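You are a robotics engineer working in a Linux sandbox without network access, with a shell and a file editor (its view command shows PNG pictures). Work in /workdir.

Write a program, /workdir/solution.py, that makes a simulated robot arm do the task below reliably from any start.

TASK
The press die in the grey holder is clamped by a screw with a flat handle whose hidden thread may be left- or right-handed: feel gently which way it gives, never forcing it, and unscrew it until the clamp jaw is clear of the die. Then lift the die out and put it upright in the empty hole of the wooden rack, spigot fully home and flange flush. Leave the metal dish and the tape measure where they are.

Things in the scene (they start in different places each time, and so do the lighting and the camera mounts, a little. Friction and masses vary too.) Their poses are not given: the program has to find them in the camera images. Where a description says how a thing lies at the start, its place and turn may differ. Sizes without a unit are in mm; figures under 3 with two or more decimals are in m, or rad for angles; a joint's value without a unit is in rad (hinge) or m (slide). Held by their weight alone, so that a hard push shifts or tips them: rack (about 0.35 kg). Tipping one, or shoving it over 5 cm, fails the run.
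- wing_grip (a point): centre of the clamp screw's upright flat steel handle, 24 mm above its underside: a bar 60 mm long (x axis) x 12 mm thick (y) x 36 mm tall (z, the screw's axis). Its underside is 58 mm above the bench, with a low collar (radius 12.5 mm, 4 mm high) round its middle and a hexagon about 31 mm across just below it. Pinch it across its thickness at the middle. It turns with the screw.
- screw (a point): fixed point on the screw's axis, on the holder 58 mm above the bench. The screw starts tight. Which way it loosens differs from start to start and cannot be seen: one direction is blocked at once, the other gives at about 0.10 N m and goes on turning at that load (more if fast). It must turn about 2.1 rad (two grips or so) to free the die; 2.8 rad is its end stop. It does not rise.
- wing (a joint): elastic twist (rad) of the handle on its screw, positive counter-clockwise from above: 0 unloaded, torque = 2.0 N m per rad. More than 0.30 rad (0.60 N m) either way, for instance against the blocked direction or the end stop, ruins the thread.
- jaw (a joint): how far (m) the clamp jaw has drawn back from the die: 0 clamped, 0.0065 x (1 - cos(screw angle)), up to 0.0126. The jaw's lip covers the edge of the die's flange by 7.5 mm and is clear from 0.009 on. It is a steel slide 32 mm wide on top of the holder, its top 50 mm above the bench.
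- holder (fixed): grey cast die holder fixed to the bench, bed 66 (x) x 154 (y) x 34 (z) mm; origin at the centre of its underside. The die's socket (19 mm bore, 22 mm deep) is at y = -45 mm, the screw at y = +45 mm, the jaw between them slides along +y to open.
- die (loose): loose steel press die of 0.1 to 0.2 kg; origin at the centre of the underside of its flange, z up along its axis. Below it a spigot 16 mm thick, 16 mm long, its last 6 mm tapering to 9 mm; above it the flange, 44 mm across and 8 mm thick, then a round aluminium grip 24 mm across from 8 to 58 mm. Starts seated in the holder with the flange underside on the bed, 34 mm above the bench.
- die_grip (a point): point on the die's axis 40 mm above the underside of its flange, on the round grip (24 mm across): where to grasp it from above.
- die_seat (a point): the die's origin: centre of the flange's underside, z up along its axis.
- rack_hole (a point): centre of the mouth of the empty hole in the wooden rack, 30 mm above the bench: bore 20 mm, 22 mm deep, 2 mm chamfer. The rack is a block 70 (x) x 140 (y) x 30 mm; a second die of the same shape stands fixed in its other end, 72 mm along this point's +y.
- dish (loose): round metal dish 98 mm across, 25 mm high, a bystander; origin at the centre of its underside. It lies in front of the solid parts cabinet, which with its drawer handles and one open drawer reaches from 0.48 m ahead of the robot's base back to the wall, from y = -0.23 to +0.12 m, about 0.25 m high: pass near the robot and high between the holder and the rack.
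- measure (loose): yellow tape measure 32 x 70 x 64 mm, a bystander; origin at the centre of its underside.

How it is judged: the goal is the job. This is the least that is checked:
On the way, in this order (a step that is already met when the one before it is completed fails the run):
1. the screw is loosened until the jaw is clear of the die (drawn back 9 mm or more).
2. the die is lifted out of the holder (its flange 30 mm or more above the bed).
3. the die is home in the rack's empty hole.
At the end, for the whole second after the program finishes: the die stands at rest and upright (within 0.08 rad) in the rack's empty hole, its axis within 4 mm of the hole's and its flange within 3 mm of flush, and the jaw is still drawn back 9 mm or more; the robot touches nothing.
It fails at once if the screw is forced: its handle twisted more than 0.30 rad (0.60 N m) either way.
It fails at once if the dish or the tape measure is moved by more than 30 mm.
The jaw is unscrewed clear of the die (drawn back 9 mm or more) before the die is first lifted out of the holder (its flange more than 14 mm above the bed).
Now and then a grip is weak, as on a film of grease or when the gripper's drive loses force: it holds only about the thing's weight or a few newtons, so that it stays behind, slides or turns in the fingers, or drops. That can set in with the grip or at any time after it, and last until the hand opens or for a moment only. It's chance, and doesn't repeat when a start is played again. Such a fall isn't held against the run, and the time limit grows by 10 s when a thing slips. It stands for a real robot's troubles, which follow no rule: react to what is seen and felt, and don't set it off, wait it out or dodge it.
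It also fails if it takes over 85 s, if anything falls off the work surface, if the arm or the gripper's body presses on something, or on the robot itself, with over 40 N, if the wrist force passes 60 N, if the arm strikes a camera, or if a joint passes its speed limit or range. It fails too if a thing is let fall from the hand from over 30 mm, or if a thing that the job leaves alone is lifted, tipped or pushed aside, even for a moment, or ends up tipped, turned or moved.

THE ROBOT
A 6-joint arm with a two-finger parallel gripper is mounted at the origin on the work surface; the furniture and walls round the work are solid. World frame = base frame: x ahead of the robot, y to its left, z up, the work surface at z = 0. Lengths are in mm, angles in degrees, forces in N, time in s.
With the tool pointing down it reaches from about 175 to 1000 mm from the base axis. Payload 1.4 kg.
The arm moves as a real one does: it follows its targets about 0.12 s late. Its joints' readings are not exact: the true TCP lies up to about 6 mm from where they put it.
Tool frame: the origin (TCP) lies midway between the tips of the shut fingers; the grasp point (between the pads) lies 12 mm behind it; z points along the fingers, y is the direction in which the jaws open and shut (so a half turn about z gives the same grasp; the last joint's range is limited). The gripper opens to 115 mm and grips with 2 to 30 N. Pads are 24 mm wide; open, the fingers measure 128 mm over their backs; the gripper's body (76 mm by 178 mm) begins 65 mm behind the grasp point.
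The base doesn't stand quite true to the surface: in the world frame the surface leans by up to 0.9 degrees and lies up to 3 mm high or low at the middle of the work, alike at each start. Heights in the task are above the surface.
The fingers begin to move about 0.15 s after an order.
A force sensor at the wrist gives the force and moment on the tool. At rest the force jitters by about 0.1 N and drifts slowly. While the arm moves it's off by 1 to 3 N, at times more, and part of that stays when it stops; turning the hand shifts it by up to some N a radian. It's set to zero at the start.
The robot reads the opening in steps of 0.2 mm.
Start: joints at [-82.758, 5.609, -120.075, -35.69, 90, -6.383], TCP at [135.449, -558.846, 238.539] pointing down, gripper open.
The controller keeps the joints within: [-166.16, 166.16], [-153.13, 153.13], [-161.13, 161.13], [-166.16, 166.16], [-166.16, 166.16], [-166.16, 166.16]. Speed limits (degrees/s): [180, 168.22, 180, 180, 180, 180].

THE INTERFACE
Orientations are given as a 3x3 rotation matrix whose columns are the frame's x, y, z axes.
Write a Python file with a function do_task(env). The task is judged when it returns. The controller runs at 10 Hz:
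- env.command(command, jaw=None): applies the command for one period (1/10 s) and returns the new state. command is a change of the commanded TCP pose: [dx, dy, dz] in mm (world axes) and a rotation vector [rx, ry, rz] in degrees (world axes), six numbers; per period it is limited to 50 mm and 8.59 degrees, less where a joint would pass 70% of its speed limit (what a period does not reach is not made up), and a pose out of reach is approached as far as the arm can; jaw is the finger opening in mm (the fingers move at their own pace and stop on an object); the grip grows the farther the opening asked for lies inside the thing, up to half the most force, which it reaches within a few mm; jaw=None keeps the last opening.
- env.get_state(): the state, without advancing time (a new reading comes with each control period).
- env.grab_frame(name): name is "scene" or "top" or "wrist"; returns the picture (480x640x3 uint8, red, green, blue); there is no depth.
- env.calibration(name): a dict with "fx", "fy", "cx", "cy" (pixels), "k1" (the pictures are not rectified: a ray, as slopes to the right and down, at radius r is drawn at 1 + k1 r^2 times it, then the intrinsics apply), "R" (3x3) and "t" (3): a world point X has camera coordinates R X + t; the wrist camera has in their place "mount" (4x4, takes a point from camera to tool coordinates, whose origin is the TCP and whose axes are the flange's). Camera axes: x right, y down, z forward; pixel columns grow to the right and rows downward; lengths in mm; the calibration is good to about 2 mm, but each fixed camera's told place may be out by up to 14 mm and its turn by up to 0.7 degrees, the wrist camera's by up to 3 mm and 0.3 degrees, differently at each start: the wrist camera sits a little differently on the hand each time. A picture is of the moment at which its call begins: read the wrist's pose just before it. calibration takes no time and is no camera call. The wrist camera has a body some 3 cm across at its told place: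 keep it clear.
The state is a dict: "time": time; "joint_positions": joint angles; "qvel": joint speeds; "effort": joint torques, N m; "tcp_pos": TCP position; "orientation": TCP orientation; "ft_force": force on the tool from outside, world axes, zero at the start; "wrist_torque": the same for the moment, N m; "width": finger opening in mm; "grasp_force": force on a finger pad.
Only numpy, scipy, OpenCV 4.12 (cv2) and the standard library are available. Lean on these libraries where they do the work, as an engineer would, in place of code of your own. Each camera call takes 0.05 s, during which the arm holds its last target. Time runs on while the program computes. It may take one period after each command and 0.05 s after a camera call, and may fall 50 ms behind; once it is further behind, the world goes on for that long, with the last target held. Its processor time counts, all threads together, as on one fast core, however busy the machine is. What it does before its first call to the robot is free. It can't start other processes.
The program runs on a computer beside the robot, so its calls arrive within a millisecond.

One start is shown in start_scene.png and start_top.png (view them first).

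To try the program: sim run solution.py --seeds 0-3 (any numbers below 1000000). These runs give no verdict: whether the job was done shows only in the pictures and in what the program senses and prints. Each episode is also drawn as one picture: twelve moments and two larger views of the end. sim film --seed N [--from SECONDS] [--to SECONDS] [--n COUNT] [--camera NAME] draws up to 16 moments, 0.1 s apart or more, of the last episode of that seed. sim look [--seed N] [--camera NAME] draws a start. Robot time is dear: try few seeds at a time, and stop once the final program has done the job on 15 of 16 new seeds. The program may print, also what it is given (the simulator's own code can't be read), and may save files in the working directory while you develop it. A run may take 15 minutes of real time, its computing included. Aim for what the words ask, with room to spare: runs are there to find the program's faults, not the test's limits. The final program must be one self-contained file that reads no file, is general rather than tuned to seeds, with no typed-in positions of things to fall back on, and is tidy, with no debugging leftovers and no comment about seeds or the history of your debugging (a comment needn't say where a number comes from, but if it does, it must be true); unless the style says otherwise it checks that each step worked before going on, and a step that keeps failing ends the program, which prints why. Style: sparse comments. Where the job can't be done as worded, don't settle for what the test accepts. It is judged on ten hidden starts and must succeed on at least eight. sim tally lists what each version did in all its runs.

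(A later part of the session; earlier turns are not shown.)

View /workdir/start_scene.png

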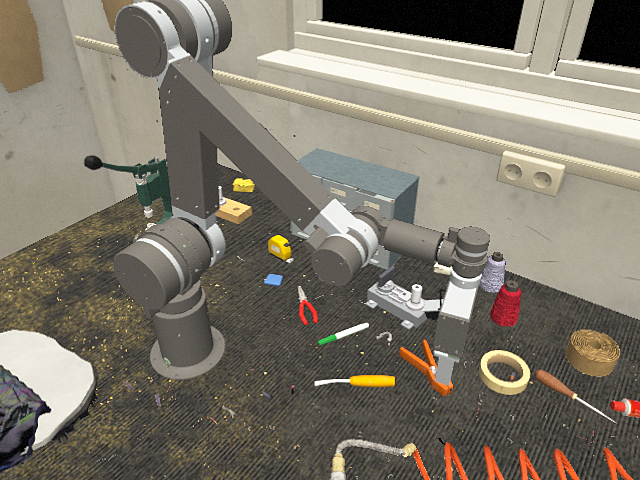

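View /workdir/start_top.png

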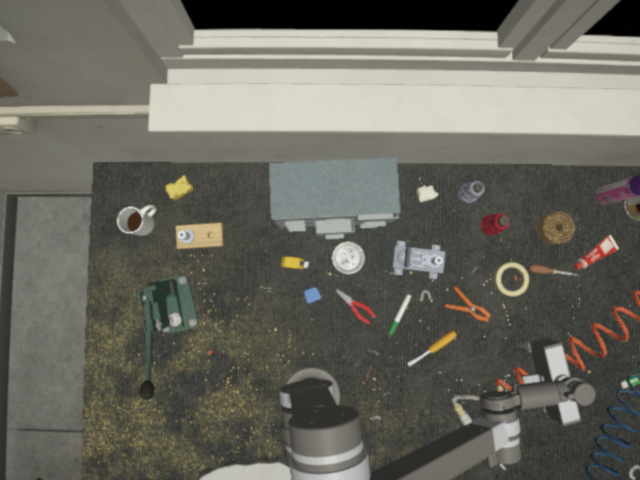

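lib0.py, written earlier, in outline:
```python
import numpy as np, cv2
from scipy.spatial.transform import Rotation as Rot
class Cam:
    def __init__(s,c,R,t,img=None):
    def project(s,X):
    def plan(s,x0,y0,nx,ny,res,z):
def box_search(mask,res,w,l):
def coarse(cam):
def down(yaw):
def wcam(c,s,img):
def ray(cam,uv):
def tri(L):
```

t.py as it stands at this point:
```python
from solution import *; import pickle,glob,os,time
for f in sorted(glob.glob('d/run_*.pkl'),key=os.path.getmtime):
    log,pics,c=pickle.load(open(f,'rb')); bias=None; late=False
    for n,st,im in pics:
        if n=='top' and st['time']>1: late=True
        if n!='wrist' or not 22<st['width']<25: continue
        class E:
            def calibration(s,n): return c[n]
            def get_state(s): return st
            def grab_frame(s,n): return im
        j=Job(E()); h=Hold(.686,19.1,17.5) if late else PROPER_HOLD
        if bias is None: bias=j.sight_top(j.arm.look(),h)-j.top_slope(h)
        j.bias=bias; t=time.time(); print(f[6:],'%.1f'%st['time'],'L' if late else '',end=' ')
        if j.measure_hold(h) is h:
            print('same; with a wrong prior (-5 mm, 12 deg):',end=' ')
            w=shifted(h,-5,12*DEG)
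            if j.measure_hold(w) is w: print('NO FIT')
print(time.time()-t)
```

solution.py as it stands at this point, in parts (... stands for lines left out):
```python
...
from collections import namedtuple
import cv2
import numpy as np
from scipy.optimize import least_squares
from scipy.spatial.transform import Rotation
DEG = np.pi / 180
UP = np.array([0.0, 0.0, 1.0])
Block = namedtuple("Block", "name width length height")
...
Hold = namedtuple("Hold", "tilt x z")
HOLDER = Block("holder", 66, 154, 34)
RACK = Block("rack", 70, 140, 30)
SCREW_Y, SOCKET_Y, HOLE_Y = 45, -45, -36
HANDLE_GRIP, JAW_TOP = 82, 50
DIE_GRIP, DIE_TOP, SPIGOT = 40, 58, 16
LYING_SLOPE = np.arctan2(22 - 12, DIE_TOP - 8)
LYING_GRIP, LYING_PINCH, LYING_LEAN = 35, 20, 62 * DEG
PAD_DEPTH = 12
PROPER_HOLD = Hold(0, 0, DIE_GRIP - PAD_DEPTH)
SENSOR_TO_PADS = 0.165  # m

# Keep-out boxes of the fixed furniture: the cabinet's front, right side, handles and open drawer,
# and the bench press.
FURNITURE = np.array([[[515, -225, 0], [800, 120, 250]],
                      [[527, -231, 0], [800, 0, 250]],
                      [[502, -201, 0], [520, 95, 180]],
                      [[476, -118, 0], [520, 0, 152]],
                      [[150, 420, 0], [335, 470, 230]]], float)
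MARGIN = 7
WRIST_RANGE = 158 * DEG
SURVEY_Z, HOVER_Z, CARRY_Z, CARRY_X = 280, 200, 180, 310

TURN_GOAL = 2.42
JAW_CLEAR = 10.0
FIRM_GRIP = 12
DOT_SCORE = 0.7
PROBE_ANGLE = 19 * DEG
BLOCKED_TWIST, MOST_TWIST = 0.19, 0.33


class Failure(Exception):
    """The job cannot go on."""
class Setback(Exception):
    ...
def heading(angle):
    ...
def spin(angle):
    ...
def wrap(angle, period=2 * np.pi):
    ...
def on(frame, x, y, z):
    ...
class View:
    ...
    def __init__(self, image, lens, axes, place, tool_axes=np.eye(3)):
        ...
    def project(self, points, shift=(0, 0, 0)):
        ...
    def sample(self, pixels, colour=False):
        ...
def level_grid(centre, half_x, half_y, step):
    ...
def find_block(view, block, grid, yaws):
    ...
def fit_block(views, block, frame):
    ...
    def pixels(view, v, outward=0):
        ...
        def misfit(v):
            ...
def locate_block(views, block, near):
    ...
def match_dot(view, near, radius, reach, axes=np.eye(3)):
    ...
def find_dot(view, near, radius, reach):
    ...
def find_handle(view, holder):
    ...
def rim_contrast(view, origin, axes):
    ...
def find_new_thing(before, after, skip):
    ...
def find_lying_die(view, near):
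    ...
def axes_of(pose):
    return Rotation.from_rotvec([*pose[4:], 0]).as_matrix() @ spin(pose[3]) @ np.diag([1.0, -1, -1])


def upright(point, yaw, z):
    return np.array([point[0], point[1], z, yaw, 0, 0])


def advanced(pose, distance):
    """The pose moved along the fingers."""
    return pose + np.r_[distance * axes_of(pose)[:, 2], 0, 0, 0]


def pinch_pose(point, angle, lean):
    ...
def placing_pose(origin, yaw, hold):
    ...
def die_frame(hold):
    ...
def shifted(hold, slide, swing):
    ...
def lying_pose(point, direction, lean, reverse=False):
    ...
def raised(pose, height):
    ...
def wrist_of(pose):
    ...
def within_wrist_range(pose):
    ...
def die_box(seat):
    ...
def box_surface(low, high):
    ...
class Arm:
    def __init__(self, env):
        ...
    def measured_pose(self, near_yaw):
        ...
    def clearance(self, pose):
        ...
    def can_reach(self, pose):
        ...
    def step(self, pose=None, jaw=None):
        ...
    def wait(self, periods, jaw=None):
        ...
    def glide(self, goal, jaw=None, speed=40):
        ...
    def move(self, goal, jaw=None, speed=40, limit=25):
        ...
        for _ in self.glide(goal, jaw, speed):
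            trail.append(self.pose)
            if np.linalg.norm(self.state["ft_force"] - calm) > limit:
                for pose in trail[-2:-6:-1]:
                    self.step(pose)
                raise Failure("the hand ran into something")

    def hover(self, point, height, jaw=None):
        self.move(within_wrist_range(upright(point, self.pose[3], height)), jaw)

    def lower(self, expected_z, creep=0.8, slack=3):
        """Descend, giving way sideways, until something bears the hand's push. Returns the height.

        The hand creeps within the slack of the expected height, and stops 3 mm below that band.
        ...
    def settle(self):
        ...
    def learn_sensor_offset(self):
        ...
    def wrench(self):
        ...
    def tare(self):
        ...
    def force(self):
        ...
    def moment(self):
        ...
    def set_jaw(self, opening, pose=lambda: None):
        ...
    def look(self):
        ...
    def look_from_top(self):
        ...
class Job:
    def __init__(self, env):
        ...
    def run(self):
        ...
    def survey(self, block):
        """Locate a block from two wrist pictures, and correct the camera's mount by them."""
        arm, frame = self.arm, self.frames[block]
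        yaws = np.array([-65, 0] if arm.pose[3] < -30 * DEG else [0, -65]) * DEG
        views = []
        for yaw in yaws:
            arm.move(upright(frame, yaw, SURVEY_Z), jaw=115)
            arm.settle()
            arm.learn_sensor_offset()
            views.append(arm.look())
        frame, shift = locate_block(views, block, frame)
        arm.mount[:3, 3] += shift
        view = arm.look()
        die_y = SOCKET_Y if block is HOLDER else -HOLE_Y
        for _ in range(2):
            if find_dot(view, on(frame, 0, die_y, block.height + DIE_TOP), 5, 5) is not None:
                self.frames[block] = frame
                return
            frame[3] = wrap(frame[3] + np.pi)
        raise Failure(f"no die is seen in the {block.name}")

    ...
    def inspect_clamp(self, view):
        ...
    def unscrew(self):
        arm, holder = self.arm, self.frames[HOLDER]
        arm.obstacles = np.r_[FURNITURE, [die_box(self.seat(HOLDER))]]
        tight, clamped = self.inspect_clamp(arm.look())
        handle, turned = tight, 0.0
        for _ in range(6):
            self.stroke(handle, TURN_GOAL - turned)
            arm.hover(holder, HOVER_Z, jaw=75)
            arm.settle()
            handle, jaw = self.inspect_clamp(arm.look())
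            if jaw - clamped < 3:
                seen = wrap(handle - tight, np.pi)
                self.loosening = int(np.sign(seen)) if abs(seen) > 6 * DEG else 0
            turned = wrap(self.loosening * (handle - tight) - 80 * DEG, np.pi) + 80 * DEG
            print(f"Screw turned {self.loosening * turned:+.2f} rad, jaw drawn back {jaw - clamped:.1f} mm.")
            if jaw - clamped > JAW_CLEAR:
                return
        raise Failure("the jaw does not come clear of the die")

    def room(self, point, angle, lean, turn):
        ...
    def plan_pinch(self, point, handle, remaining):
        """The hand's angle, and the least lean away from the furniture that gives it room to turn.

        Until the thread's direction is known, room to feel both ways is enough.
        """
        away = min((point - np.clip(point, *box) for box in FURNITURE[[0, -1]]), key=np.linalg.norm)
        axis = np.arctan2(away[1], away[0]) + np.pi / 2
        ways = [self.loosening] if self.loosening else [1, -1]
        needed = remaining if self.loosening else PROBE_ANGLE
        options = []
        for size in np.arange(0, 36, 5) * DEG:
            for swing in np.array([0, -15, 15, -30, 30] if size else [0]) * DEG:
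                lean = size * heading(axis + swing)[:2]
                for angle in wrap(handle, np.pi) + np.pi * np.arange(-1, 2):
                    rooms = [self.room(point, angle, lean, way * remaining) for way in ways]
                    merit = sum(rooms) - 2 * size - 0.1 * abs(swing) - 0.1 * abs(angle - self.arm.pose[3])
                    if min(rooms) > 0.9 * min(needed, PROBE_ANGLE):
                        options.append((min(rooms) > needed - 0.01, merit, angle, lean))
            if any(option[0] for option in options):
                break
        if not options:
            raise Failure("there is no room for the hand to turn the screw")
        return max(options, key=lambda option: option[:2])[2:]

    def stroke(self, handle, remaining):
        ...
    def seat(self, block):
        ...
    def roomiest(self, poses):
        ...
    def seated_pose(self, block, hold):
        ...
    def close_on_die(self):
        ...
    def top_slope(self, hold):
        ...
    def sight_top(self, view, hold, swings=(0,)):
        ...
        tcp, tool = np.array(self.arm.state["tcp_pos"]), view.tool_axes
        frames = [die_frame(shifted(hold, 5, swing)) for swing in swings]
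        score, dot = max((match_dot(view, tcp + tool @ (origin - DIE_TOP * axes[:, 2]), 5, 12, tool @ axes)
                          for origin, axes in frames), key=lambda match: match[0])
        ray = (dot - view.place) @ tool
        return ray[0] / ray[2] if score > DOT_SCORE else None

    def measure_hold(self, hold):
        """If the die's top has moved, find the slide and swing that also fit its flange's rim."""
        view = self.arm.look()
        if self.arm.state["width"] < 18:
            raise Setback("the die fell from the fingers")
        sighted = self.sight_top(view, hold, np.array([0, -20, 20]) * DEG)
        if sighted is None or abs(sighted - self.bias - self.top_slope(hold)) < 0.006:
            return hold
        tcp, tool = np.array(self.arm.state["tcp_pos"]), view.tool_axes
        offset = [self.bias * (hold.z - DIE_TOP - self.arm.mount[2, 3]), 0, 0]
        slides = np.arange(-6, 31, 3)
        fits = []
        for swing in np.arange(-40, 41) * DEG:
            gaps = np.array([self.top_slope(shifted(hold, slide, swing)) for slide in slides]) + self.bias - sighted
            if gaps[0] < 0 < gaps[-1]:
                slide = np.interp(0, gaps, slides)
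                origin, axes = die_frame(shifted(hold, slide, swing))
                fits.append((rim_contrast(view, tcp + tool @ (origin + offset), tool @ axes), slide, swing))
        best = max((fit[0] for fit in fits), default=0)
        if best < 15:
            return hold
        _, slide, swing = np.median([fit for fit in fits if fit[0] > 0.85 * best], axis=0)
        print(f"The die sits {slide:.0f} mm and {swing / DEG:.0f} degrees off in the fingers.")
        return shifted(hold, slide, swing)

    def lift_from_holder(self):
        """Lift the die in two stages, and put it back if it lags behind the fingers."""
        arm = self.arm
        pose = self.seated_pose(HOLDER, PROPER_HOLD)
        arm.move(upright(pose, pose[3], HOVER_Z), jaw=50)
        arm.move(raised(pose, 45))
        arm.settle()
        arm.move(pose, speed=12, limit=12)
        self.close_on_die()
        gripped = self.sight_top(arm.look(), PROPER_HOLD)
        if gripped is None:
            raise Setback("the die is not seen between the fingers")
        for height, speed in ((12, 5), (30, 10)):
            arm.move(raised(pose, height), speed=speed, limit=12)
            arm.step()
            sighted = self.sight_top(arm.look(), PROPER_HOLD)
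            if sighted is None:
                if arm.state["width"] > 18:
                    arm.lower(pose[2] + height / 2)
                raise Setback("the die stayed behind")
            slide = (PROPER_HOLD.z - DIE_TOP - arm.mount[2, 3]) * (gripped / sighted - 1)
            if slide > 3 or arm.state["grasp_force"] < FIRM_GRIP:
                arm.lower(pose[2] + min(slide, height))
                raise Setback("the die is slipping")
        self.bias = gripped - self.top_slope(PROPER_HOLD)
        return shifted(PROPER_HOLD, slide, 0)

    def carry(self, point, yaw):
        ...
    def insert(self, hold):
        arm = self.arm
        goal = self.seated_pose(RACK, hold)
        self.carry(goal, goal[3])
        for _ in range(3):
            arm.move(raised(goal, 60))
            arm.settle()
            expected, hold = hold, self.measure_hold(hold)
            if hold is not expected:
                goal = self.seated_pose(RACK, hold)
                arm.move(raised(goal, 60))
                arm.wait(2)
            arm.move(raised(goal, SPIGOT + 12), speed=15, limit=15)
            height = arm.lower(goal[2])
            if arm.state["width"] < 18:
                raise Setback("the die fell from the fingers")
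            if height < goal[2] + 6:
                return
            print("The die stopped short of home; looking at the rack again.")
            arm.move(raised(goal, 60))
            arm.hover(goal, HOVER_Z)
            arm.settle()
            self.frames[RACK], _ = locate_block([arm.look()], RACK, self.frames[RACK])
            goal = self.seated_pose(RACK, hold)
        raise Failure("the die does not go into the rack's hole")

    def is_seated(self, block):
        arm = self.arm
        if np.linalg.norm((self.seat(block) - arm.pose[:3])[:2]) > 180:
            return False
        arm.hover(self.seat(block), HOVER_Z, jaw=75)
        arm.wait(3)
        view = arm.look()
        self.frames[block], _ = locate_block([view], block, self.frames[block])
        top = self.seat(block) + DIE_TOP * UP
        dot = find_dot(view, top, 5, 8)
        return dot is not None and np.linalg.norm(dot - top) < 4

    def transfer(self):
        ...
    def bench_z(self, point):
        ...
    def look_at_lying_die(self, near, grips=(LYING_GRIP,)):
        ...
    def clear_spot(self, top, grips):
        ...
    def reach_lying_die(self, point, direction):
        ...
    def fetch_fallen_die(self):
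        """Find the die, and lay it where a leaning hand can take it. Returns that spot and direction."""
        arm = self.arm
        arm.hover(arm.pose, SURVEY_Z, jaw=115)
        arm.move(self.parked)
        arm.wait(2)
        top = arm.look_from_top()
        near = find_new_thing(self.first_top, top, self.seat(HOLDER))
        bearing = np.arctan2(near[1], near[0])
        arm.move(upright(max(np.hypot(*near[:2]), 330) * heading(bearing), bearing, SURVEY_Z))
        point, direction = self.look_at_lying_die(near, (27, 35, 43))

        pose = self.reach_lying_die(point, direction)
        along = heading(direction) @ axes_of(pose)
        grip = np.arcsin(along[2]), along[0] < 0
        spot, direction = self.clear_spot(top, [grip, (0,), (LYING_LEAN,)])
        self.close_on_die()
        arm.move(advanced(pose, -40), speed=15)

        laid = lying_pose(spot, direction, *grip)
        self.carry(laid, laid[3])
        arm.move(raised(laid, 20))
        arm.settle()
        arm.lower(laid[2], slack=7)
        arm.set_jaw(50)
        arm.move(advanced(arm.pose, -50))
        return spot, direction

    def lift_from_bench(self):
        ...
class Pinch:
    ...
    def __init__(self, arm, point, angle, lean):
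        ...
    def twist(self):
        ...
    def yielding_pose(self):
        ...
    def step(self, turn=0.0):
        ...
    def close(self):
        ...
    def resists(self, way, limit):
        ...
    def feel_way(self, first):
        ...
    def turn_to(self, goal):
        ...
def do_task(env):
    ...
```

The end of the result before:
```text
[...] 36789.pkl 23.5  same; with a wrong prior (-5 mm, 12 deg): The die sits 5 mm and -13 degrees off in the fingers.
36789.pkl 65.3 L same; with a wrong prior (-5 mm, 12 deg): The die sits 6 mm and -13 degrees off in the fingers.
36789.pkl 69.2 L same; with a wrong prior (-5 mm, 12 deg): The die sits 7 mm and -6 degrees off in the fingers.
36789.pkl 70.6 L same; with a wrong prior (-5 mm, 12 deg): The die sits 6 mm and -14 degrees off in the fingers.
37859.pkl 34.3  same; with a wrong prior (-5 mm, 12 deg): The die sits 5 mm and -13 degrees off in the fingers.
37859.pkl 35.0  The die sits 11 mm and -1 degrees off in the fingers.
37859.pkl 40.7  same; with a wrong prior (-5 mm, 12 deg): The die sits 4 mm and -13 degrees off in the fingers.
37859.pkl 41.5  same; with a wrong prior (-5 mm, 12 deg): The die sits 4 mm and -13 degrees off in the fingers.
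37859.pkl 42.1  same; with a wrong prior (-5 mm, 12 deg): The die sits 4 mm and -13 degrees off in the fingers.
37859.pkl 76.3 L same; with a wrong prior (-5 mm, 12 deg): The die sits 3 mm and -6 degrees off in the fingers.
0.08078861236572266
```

```bash
cd /workdir; python3 - <<'E'
s=open('solution.py').read()
def rep(a,b):
    global s
    assert s.count(a)==1,a
    s=s.replace(a,b)
def between(a,b): return s[s.index(a):s.index(b)]
rep(between("    def measure_hold(self","    def lift_from_holder"),'''    def measure_hold(self, hold):
        """Correct a hold by the slide and swing that fit both the die's top and its flange's rim."""
        view = self.arm.look()
        if self.arm.state["width"] < 18:
            raise Setback("the die fell from the fingers")
        sighted = self.sight_top(view, hold, np.array([0, -20, 20]) * DEG)
        if sighted is None:
            return hold
        tcp, tool = np.array(self.arm.state["tcp_pos"]), view.tool_axes
        offset = [self.bias * (hold.z - DIE_TOP - self.arm.mount[2, 3]), 0, 0]

        def top_gap(slide, swing):
            return self.top_slope(shifted(hold, slide, swing)) + self.bias - sighted

        def rim(slide, swing):
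            origin, axes = die_frame(shifted(hold, slide, swing))
            return rim_contrast(view, tcp + tool @ (origin + offset), tool @ axes)

        if abs(top_gap(0, 0)) < 0.006 and rim(0, 0) > RIM_CONTRAST:
            return hold
        slides = np.arange(-15, 31, 3)
        fits = []
        for swing in np.arange(-40, 41) * DEG:
            gaps = [top_gap(slide, swing) for slide in slides]
            if gaps[0] < 0 < gaps[-1]:
                slide = np.interp(0, gaps, slides)
                fits.append((rim(slide, swing), slide, swing))
        best = max((fit[0] for fit in fits), default=0)
        if best < RIM_CONTRAST:
            return hold
        _, slide, swing = np.median([fit for fit in fits if fit[0] > 0.85 * best], axis=0)
        if abs(slide) < 2.5 and abs(swing) < 5 * DEG:
            return hold
        print(f"The die sits {slide:.0f} mm and {swing / DEG:.0f} degrees off in the fingers.")
        return shifted(hold, slide, swing)

''')
rep("DOT_SCORE = 0.7","DOT_SCORE, RIM_CONTRAST = 0.7, 15")
open('solution.py','w').write(s)
t=open('t.py').read(); t=t[:t.index("        if j.measure_hold")]+"        if j.measure_hold(h) is h: print('same')\n"
open('t.py','w').write(t)
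E
python3 t.py > o.txt; grep -c same o.txt; grep -v same o.txt; awk 'length>120' solution.py; sim run solution.py --seeds 208 | grep -v drawn; sim run solution.py --seeds 300-307 | grep -v drawn
```

```text
73
45787.pkl 29.7  The die sits 4 mm and -1 degrees off in the fingers.
40450.pkl 35.4  The die sits 12 mm and -1 degrees off in the fingers.
17408.pkl 30.1  The die sits 13 mm and -1 degrees off in the fingers.
37859.pkl 35.0  The die sits 11 mm and -1 degrees off in the fingers.
seed 208: ran (42.82 s, 0.17 s of it while the program computed)
  peaks (forces smoothed over 0.04 s; joint_speed as a share of its limit): {'wrist_N': 9.45, 'joint_speed': 0.43}
  printed:
    Setback: the die is slipping.
    The die is home in the rack.
1 run
seed 300: ran (35.08 s, 0.18 s of it while the program computed)
  peaks (forces smoothed over 0.04 s; joint_speed as a share of its limit): {'wrist_N': 7.87, 'joint_speed': 0.4}
  printed:
    The die is home in the rack.
seed 301: ran (35.18 s, 0.17 s of it while the program computed)
  peaks (forces smoothed over 0.04 s; joint_speed as a share of its limit): {'wrist_N': 9.25, 'joint_speed': 0.43}
  printed:
    The die is home in the rack.
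seed 302: ran (36.08 s, 0.18 s of it while the program computed)
  peaks (forces smoothed over 0.04 s; joint_speed as a share of its limit): {'wrist_N': 6.44, 'joint_speed': 0.4}
  printed:
    The die is home in the rack.
seed 303: ran (44.72 s, 0.17 s of it while the program computed)
  peaks (forces smoothed over 0.04 s; joint_speed as a share of its limit): {'wrist_N': 5.93, 'joint_speed': 0.39}
  printed:
    The die is home in the rack.
seed 304: ran (44.38 s, 0.23 s of it while the program computed)
  peaks (forces smoothed over 0.04 s; joint_speed as a share of its limit): {'wrist_N': 8.5, 'joint_speed': 0.41}
  printed:
    The die is home in the rack.
seed 305: stopped at 2.91 s: the arm or the gripper's body pressed on something with over 40 N (gripper body/arm wrist3 on window_c0) (2.91 s, 0.17 s of it while the program computed)
  peaks (forces smoothed over 0.04 s; joint_speed as a share of its limit): {'wrist_N': 48.39, 'joint_speed': 0.32}
seed 306: ran (35.73 s, 0.23 s of it while the program computed)
  peaks (forces smoothed over 0.04 s; joint_speed as a share of its limit): {'wrist_N': 6.28, 'joint_speed': 0.4}
  printed:
    The die is home in the rack.
seed 307: ran (37.21 s, 0.21 s of it while the program computed)
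  peaks (forces smoothed over 0.04 s; joint_speed as a share of its limit): {'wrist_N': 5.72, 'joint_speed': 0.4}
  printed:
    The die sits 4 mm and 0 degrees off in the fingers.
    The die is home in the rack.
8 run
```

```bash
cd /workdir; cat > t3.py <<'E'
from lib0 import *; import pickle
c,st,im=pickle.load(open('d/s0.pkl','rb'))
a=cv2.resize(im['top'][0:200,60:300,::-1],None,fx=4,fy=4,interpolation=cv2.INTER_CUBIC); b=cv2.resize(im['scene'][0:200,160:400,::-1],None,fx=4,fy=4,interpolation=cv2.INTER_CUBIC)
cv2.imwrite('m.png',np.hstack([a,b]))
o=np.load('d/dist.npy'); print(np.sort(o[:,1])[-6:]+9,np.sort(o[:,3])[-6:]+9,np.sort(o[:,5])[-6:]+9)
E
python3 t3.py
```

View /workdir/m.png

```bash
cd /workdir; cp $(ls -t pics/film_*_305.png | head -1) f305.png
```

View /workdir/f305.png

```text
[555.98217822 570.01782178 571.         594.01782178 596.81093964
 610.01782178] [545.18906036 555.         555.98217822 571.         571.98217822
 594.01782178] [547.         548.31748562 549.2513344  565.2513344  568.31748562
 584.31748562]
```

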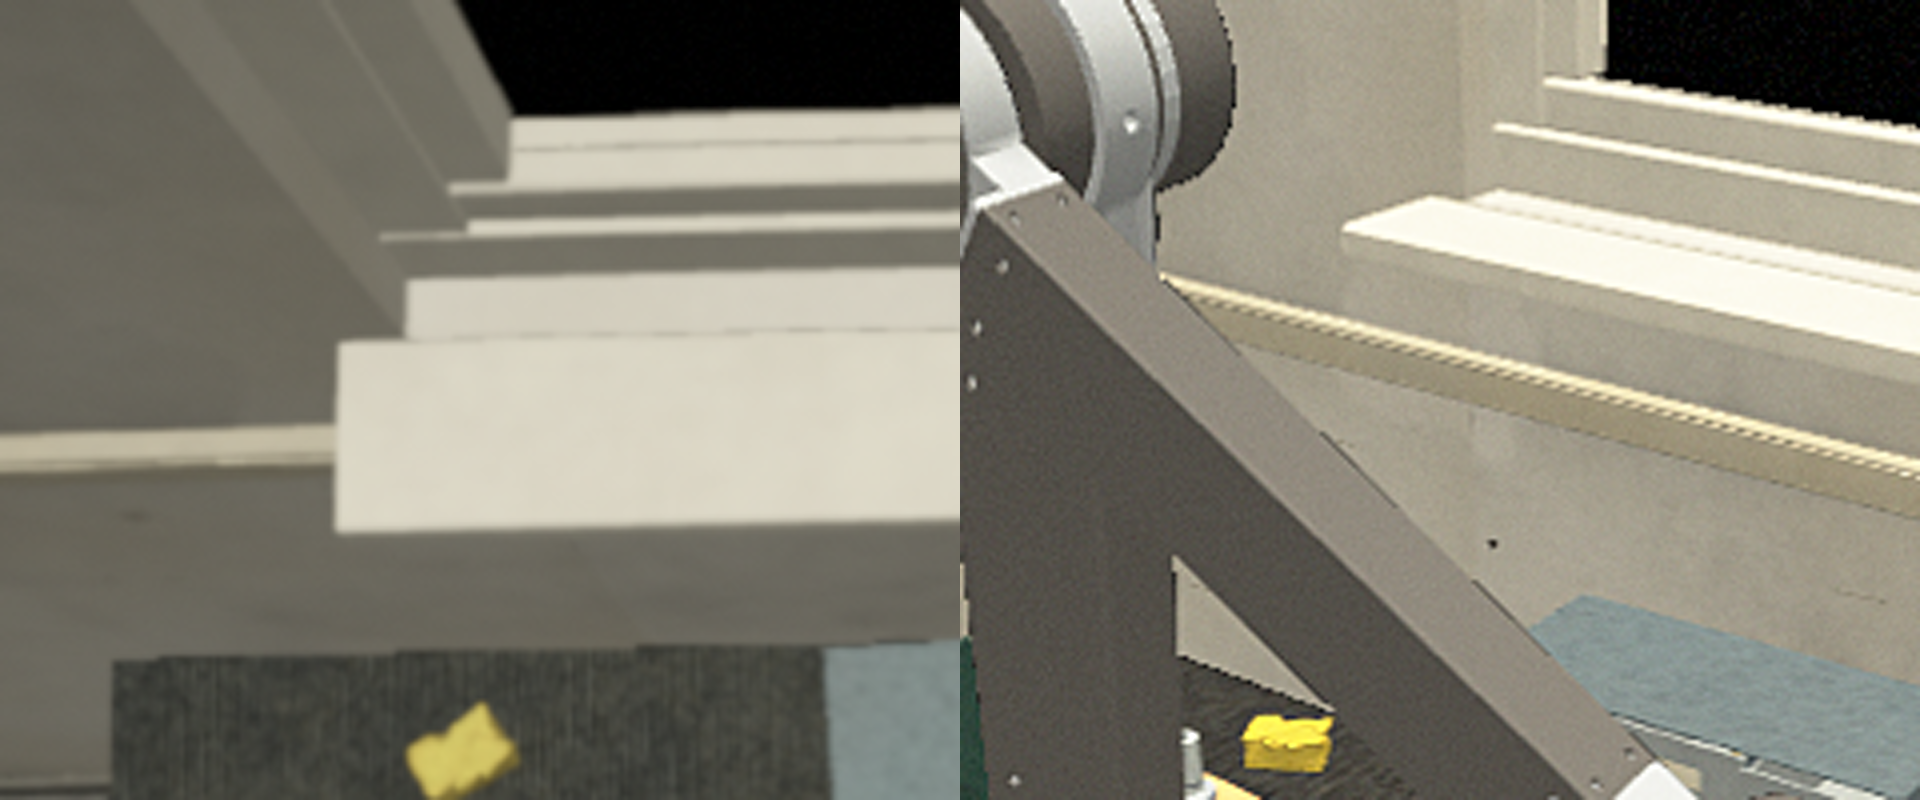

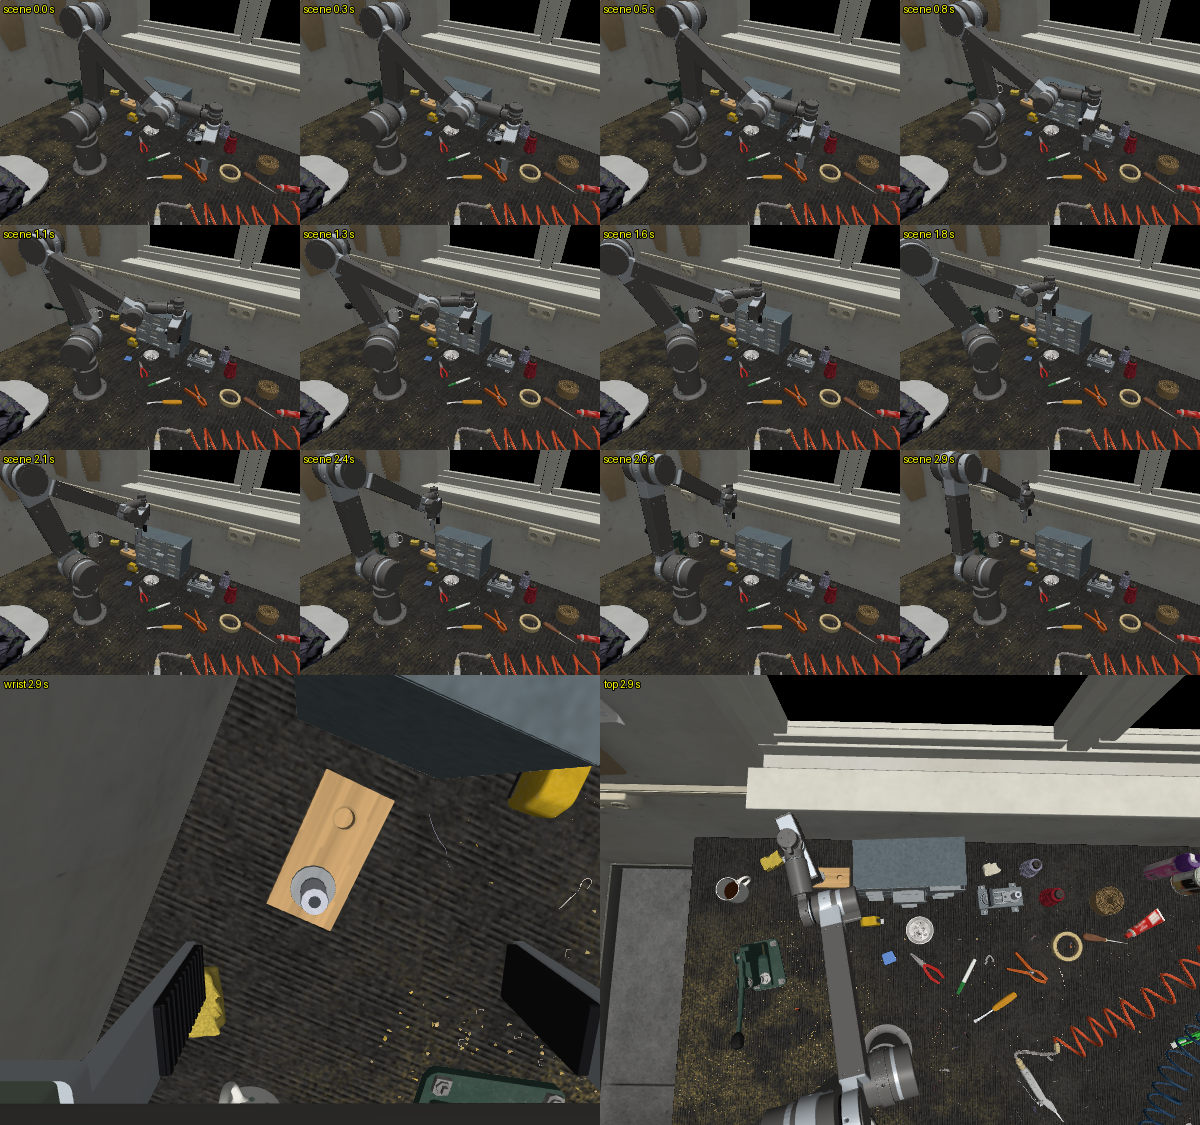

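```bash
cd /workdir; cat > t3.py <<'E'
from lib0 import *; import pickle
c,st,im=pickle.load(open('d/s0.pkl','rb'))
T,S=[Cam(c[n],c[n]['R'],c[n]['t']) for n in('top','scene')]
print('sill front',tri([(T,(143.75,133.2)),(S,(255.75,57))])); print('sill back',tri([(T,(145,85.7)),(S,(277.5,49.3))]))
print('wall foot',atz(T,(200,163),0),atz(T,(90,165),0))
def atx(cam,uv,x):
    d=ray(cam,uv); return (cam.pos+d*(x-cam.pos[0])/d[0]).round()
for x in(650,670): print(x,'sill underside',atx(S,(257,65),x))
for x in(690,705,720): print(x,'duct',atx(S,(300,94),x),atx(S,(300,103),x),atx(T,(100,116),x))
log,pics,c=pickle.load(open('d/run_40450.pkl','rb'))
p=[p for p in pics if abs(p[1]['time']-78.3)<.2][0]; W=wcam(c['wrist'],p[1],p[2]); print('wall foot, wrist',atz(W,(455,0),0),atz(W,(639,272),0))
E
python3 t3.py
```

```text
sill front (array([671.6, 347. , 471. ]), [array([ 3.9, -3.2]), array([-3.5, -0.2])])
sill back (array([774.7, 346.7, 471.5]), [array([ 3.5, -2.9]), array([-3.1, -0. ])])
wall foot [715.1 364.3   0. ] [718.2 720.8   0. ]
650 sill underside [650. 310. 458.]
670 sill underside [670. 329. 450.]
690 duct [690. 183. 383.] [690. 184. 356.] [690. 429. 513.]
705 duct [705. 195. 377.] [705. 196. 349.] [705. 450. 472.]
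720 duct [720. 206. 371.] [720. 207. 342.] [720. 471. 431.]
wall foot, wrist [724.5 236.7   0. ] [724.3  -8.6   0. ]
```

```bash
cd /workdir; python3 - <<'E'
s=open('solution.py').read()
def rep(a,b):
    global s
    assert s.count(a)==1,a
    s=s.replace(a,b)
def between(a,b): return s[s.index(a):s.index(b)]
rep(between("# Keep-out boxes","MARGIN = 7"),'''# Keep-out boxes of the fixed furniture.
CABINET = [[515, -225, 0], [800, 120, 250]]
CABINET_SIDE = [[527, -231, 0], [800, 0, 250]]
DRAWER_HANDLES = [[502, -201, 0], [520, 95, 180]]
OPEN_DRAWER = [[476, -118, 0], [520, 0, 152]]
BENCH_PRESS = [[150, 420, 0], [335, 470, 230]]
WALL = [[725, -1000, 0], [800, 1000, 1000]]
WINDOW_SILL = [[660, -1000, 425], [800, 1000, 490]]
FURNITURE = np.array([CABINET, CABINET_SIDE, DRAWER_HANDLES, OPEN_DRAWER, BENCH_PRESS, WALL, WINDOW_SILL], float)
''')
rep("for box in FURNITURE[[0, -1]])","for box in (CABINET, BENCH_PRESS, WALL))")
rep('''def advanced(''','''def survey_pose(point, yaw):
    """High over a point, but short of the window sill."""
    return upright([min(point[0], WINDOW_SILL[0][0] - 130), point[1]], yaw, SURVEY_Z)


def advanced(''')
rep("arm.move(upright(frame, yaw, SURVEY_Z), jaw=115)","arm.move(survey_pose(frame, yaw), jaw=115)")
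rep("arm.hover(arm.pose, SURVEY_Z, jaw=115)","arm.move(within_wrist_range(survey_pose(arm.pose, arm.pose[3])), jaw=115)")
rep("arm.move(upright(max(np.hypot(*near[:2]), 330) * heading(bearing), bearing, SURVEY_Z))","arm.move(survey_pose(max(np.hypot(*near[:2]), 330) * heading(bearing), bearing))")
rep('''    def hover(self, point, height, jaw=None):
        self.move(within_wrist_range(upright(point, self.pose[3], height)), jaw)''','''    def hover(self, point, jaw=None):
        self.move(within_wrist_range(upright(point, self.pose[3], HOVER_Z)), jaw)''')
rep("arm.hover(holder, HOVER_Z, jaw=75)","arm.hover(holder, jaw=75)")
rep("arm.hover(goal, HOVER_Z)","arm.hover(goal)")
rep("arm.hover(self.seat(block), HOVER_Z, jaw=75)","arm.hover(self.seat(block), jaw=75)")
open('solution.py','w').write(s)
E
grep -n "hover(\|SURVEY_Z" solution.py; awk 'length>120' solution.py; for s in 305 57; do sim run solution.py --seeds $s | grep -v "picture"; done
```

```text
41:SURVEY_Z, HOVER_Z, CARRY_Z, CARRY_X = 280, 200, 180, 310
259:    return upright([min(point[0], WINDOW_SILL[0][0] - 130), point[1]], yaw, SURVEY_Z)
401:    def hover(self, point, jaw=None):
532:            arm.hover(holder, jaw=75)
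739:            arm.hover(goal)
749:        arm.hover(self.seat(block), jaw=75)
seed 305: ran (46.38 s, 0.23 s of it while the program computed)
  peaks (forces smoothed over 0.04 s; joint_speed as a share of its limit): {'wrist_N': 5.65, 'joint_speed': 0.38}
  printed:
    Screw turned +1.86 rad, jaw drawn back 8.0 mm.
    Screw turned +2.37 rad, jaw drawn back 11.3 mm.
    The die is home in the rack.
1 run
seed 57: ran (44.59 s, 0.24 s of it while the program computed)
  peaks (forces smoothed over 0.04 s; joint_speed as a share of its limit): {'wrist_N': 11.78, 'joint_speed': 0.39}
  printed:
    Screw turned -1.83 rad, jaw drawn back 8.3 mm.
    Screw turned -2.38 rad, jaw drawn back 10.6 mm.
    The die is home in the rack.
1 run
```

```bash
cd /workdir; sim run solution.py --seeds 400-407 | grep -v "picture:\|printed"
```

```text
seed 400: ran (48.52 s, 0.42 s of it while the program computed)
  peaks (forces smoothed over 0.04 s; joint_speed as a share of its limit): {'wrist_N': 8.03, 'joint_speed': 0.38}
    Screw turned -2.33 rad, jaw drawn back 11.2 mm.
    Setback: the die is slipping.
    Setback: the die is slipping.
    The die is home in the rack.
seed 401: ran (35.24 s, 0.24 s of it while the program computed)
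  peaks (forces smoothed over 0.04 s; joint_speed as a share of its limit): {'wrist_N': 9.64, 'joint_speed': 0.4}
    Screw turned -2.07 rad, jaw drawn back 10.0 mm.
    The die is home in the rack.
seed 402: ran (36.43 s, 0.23 s of it while the program computed)
  peaks (forces smoothed over 0.04 s; joint_speed as a share of its limit): {'wrist_N': 6.94, 'joint_speed': 0.4}
    Screw turned -2.32 rad, jaw drawn back 11.3 mm.
    The die is home in the rack.
seed 403: ran (45.58 s, 0.23 s of it while the program computed)
  peaks (forces smoothed over 0.04 s; joint_speed as a share of its limit): {'wrist_N': 10.04, 'joint_speed': 0.43}
    Screw turned +1.51 rad, jaw drawn back 5.7 mm.
    Screw turned +2.36 rad, jaw drawn back 11.2 mm.
    The die is home in the rack.
seed 404: ran (43.78 s, 0.23 s of it while the program computed)
  peaks (forces smoothed over 0.04 s; joint_speed as a share of its limit): {'wrist_N': 11.56, 'joint_speed': 0.4}
    Screw turned -1.82 rad, jaw drawn back 8.4 mm.
    Screw turned -2.38 rad, jaw drawn back 10.7 mm.
    The die is home in the rack.
seed 405: ran (35.66 s, 0.16 s of it while the program computed)
  peaks (forces smoothed over 0.04 s; joint_speed as a share of its limit): {'wrist_N': 4.43, 'joint_speed': 0.4}
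    Screw turned -2.32 rad, jaw drawn back 11.1 mm.
    The die is home in the rack.
seed 406: ran (35.71 s, 0.21 s of it while the program computed)
  peaks (forces smoothed over 0.04 s; joint_speed as a share of its limit): {'wrist_N': 8.1, 'joint_speed': 0.4}
    Screw turned -2.32 rad, jaw drawn back 11.0 mm.
    The die is home in the rack.
seed 407: ran (34.06 s, 0.16 s of it while the program computed)
  peaks (forces smoothed over 0.04 s; joint_speed as a share of its limit): {'wrist_N': 5.25, 'joint_speed': 0.39}
    Screw turned +2.39 rad, jaw drawn back 10.7 mm.
    The die is home in the rack.
8 run
```

```bash
cd /workdir; sim run solution.py --seeds 408-415 | grep -v "picture:\|printed"; sim tally | tail -3; python3 -c "
import cv2,glob,os,numpy as np
T=[cv2.resize(cv2.imread(max(glob.glob(f'pics/film_*_{s}.png'),key=os.path.getmtime))[675:,:600],(400,300)) for s in range(400,416)]
cv2.imwrite('m.png',np.vstack([np.hstack(T[i:i+4]) for i in range(0,16,4)]))"; grep -n "DBG\|seed\|open(" solution.py
```

View /workdir/m.png

```text
seed 408: ran (44.39 s, 0.24 s of it while the program computed)
  peaks (forces smoothed over 0.04 s; joint_speed as a share of its limit): {'wrist_N': 9.64, 'joint_speed': 0.4}
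    Screw turned -2.00 rad, jaw drawn back 9.7 mm.
    Screw turned -2.38 rad, jaw drawn back 10.7 mm.
    The die is home in the rack.
seed 409: ran (33.92 s, 0.22 s of it while the program computed)
  peaks (forces smoothed over 0.04 s; joint_speed as a share of its limit): {'wrist_N': 9.47, 'joint_speed': 0.4}
    Screw turned +2.39 rad, jaw drawn back 10.7 mm.
    The die is home in the rack.
seed 410: ran (34.13 s, 0.23 s of it while the program computed)
  peaks (forces smoothed over 0.04 s; joint_speed as a share of its limit): {'wrist_N': 9.07, 'joint_speed': 0.4}
    Screw turned +2.38 rad, jaw drawn back 10.5 mm.
    The die is home in the rack.
seed 411: ran (52.03 s, 0.33 s of it while the program computed)
  peaks (forces smoothed over 0.04 s; joint_speed as a share of its limit): {'wrist_N': 8.6, 'joint_speed': 0.4}
    Screw turned +1.77 rad, jaw drawn back 7.4 mm.
    Screw turned +2.36 rad, jaw drawn back 11.0 mm.
    Setback: the die is slipping.
    The die is home in the rack.
seed 412: ran (43.57 s, 0.22 s of it while the program computed)
  peaks (forces smoothed over 0.04 s; joint_speed as a share of its limit): {'wrist_N': 10.93, 'joint_speed': 0.38}
    Screw turned -2.00 rad, jaw drawn back 9.8 mm.
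    Screw turned -2.39 rad, jaw drawn back 11.0 mm.
    The die is home in the rack.
seed 413: ran (43.56 s, 0.21 s of it while the program computed)
  peaks (forces smoothed over 0.04 s; joint_speed as a share of its limit): {'wrist_N': 12.24, 'joint_speed': 0.4}
    Screw turned -1.58 rad, jaw drawn back 7.0 mm.
    Screw turned -2.39 rad, jaw drawn back 11.0 mm.
    The die is home in the rack.
seed 414: ran (36.53 s, 0.23 s of it while the program computed)
  peaks (forces smoothed over 0.04 s; joint_speed as a share of its limit): {'wrist_N': 3.15, 'joint_speed': 0.4}
    Screw turned -2.33 rad, jaw drawn back 11.1 mm.
    The die is home in the rack.
seed 415: ran (44.97 s, 0.22 s of it while the program computed)
  peaks (forces smoothed over 0.04 s; joint_speed as a share of its limit): {'wrist_N': 8.96, 'joint_speed': 0.4}
    Screw turned -1.82 rad, jaw drawn back 8.5 mm.
    Screw turned -2.39 rad, jaw drawn back 10.8 mm.
    The die is home in the rack.
8 run
version 15, solution.py: 16 runs, on seeds 200-215; peak wrist force 16 N, highest fall 7 mm, largest shift of a thing to be left alone 0 mm
version 16, solution.py: 9 runs, on seeds 208,300-307; peak wrist force 48 N, highest fall 0 mm, largest shift of a thing to be left alone 0 mm
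version 17, solution.py as it stands: 18 runs, on seeds 57,305,400-415; peak wrist force 12 N, highest fall 0 mm, largest shift of a thing to be left alone 0 mm
```

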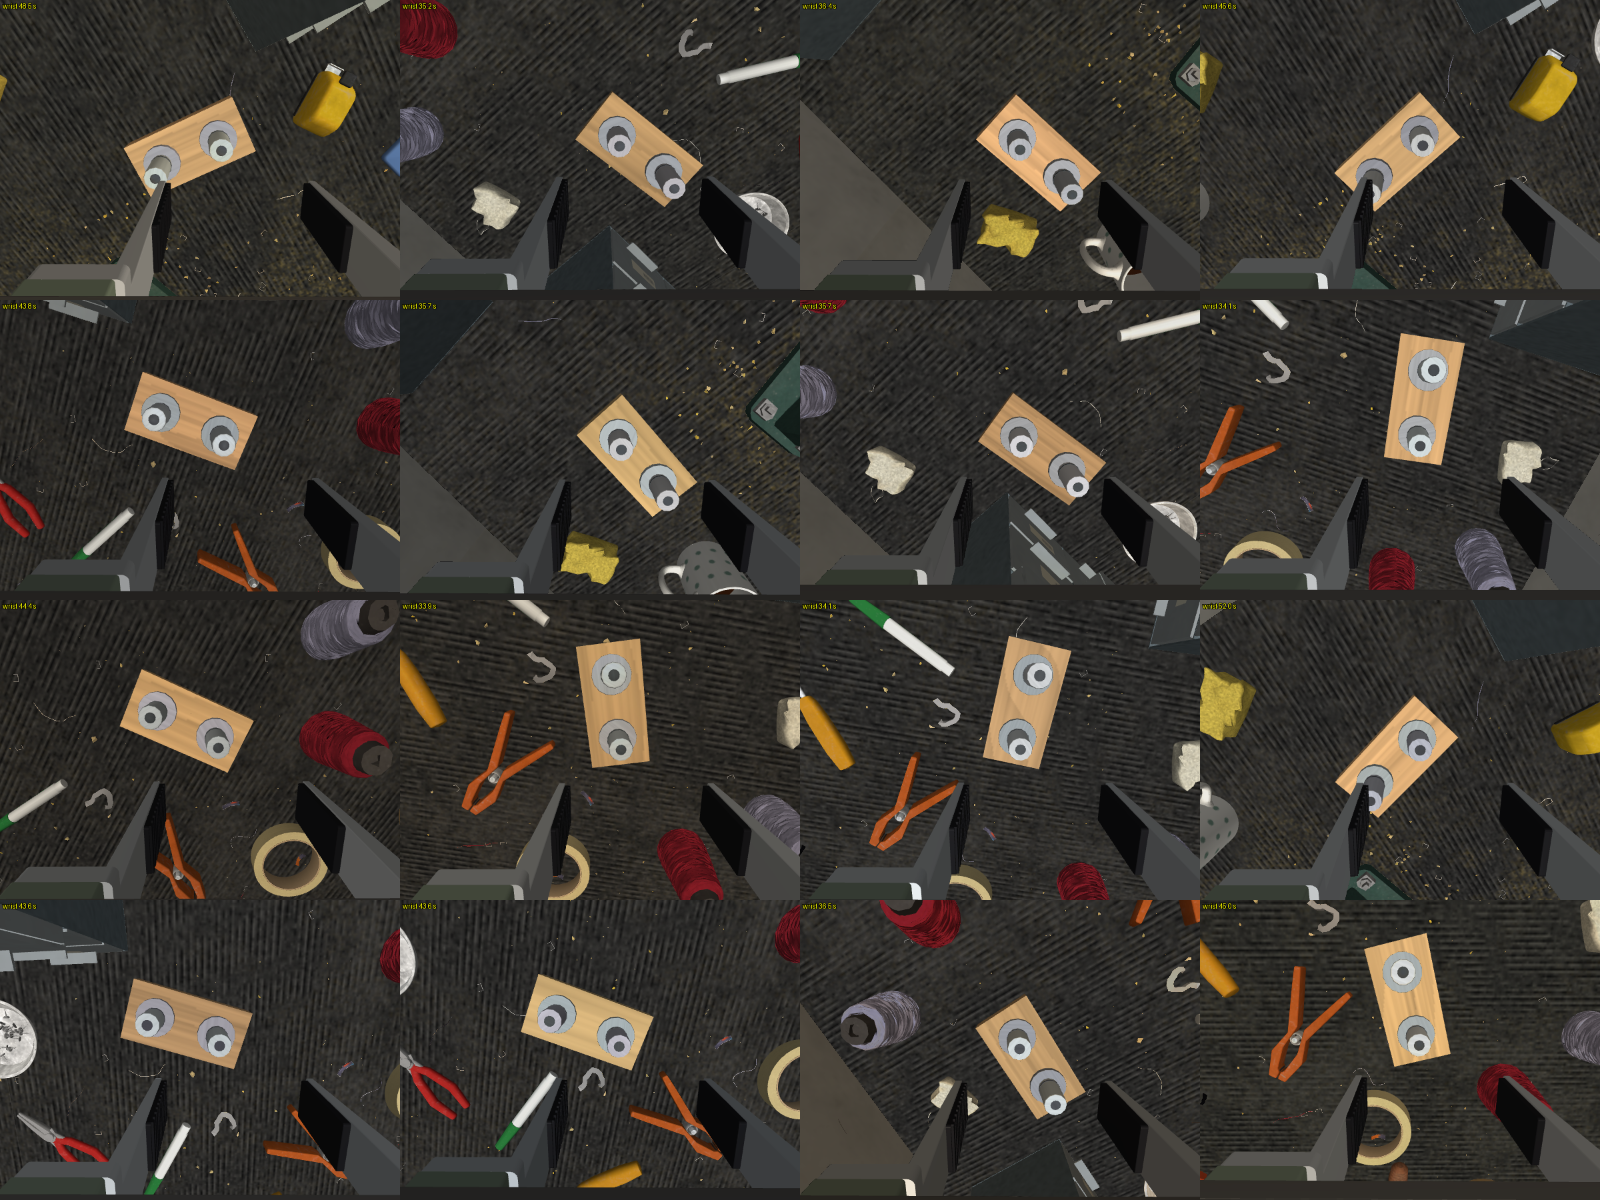

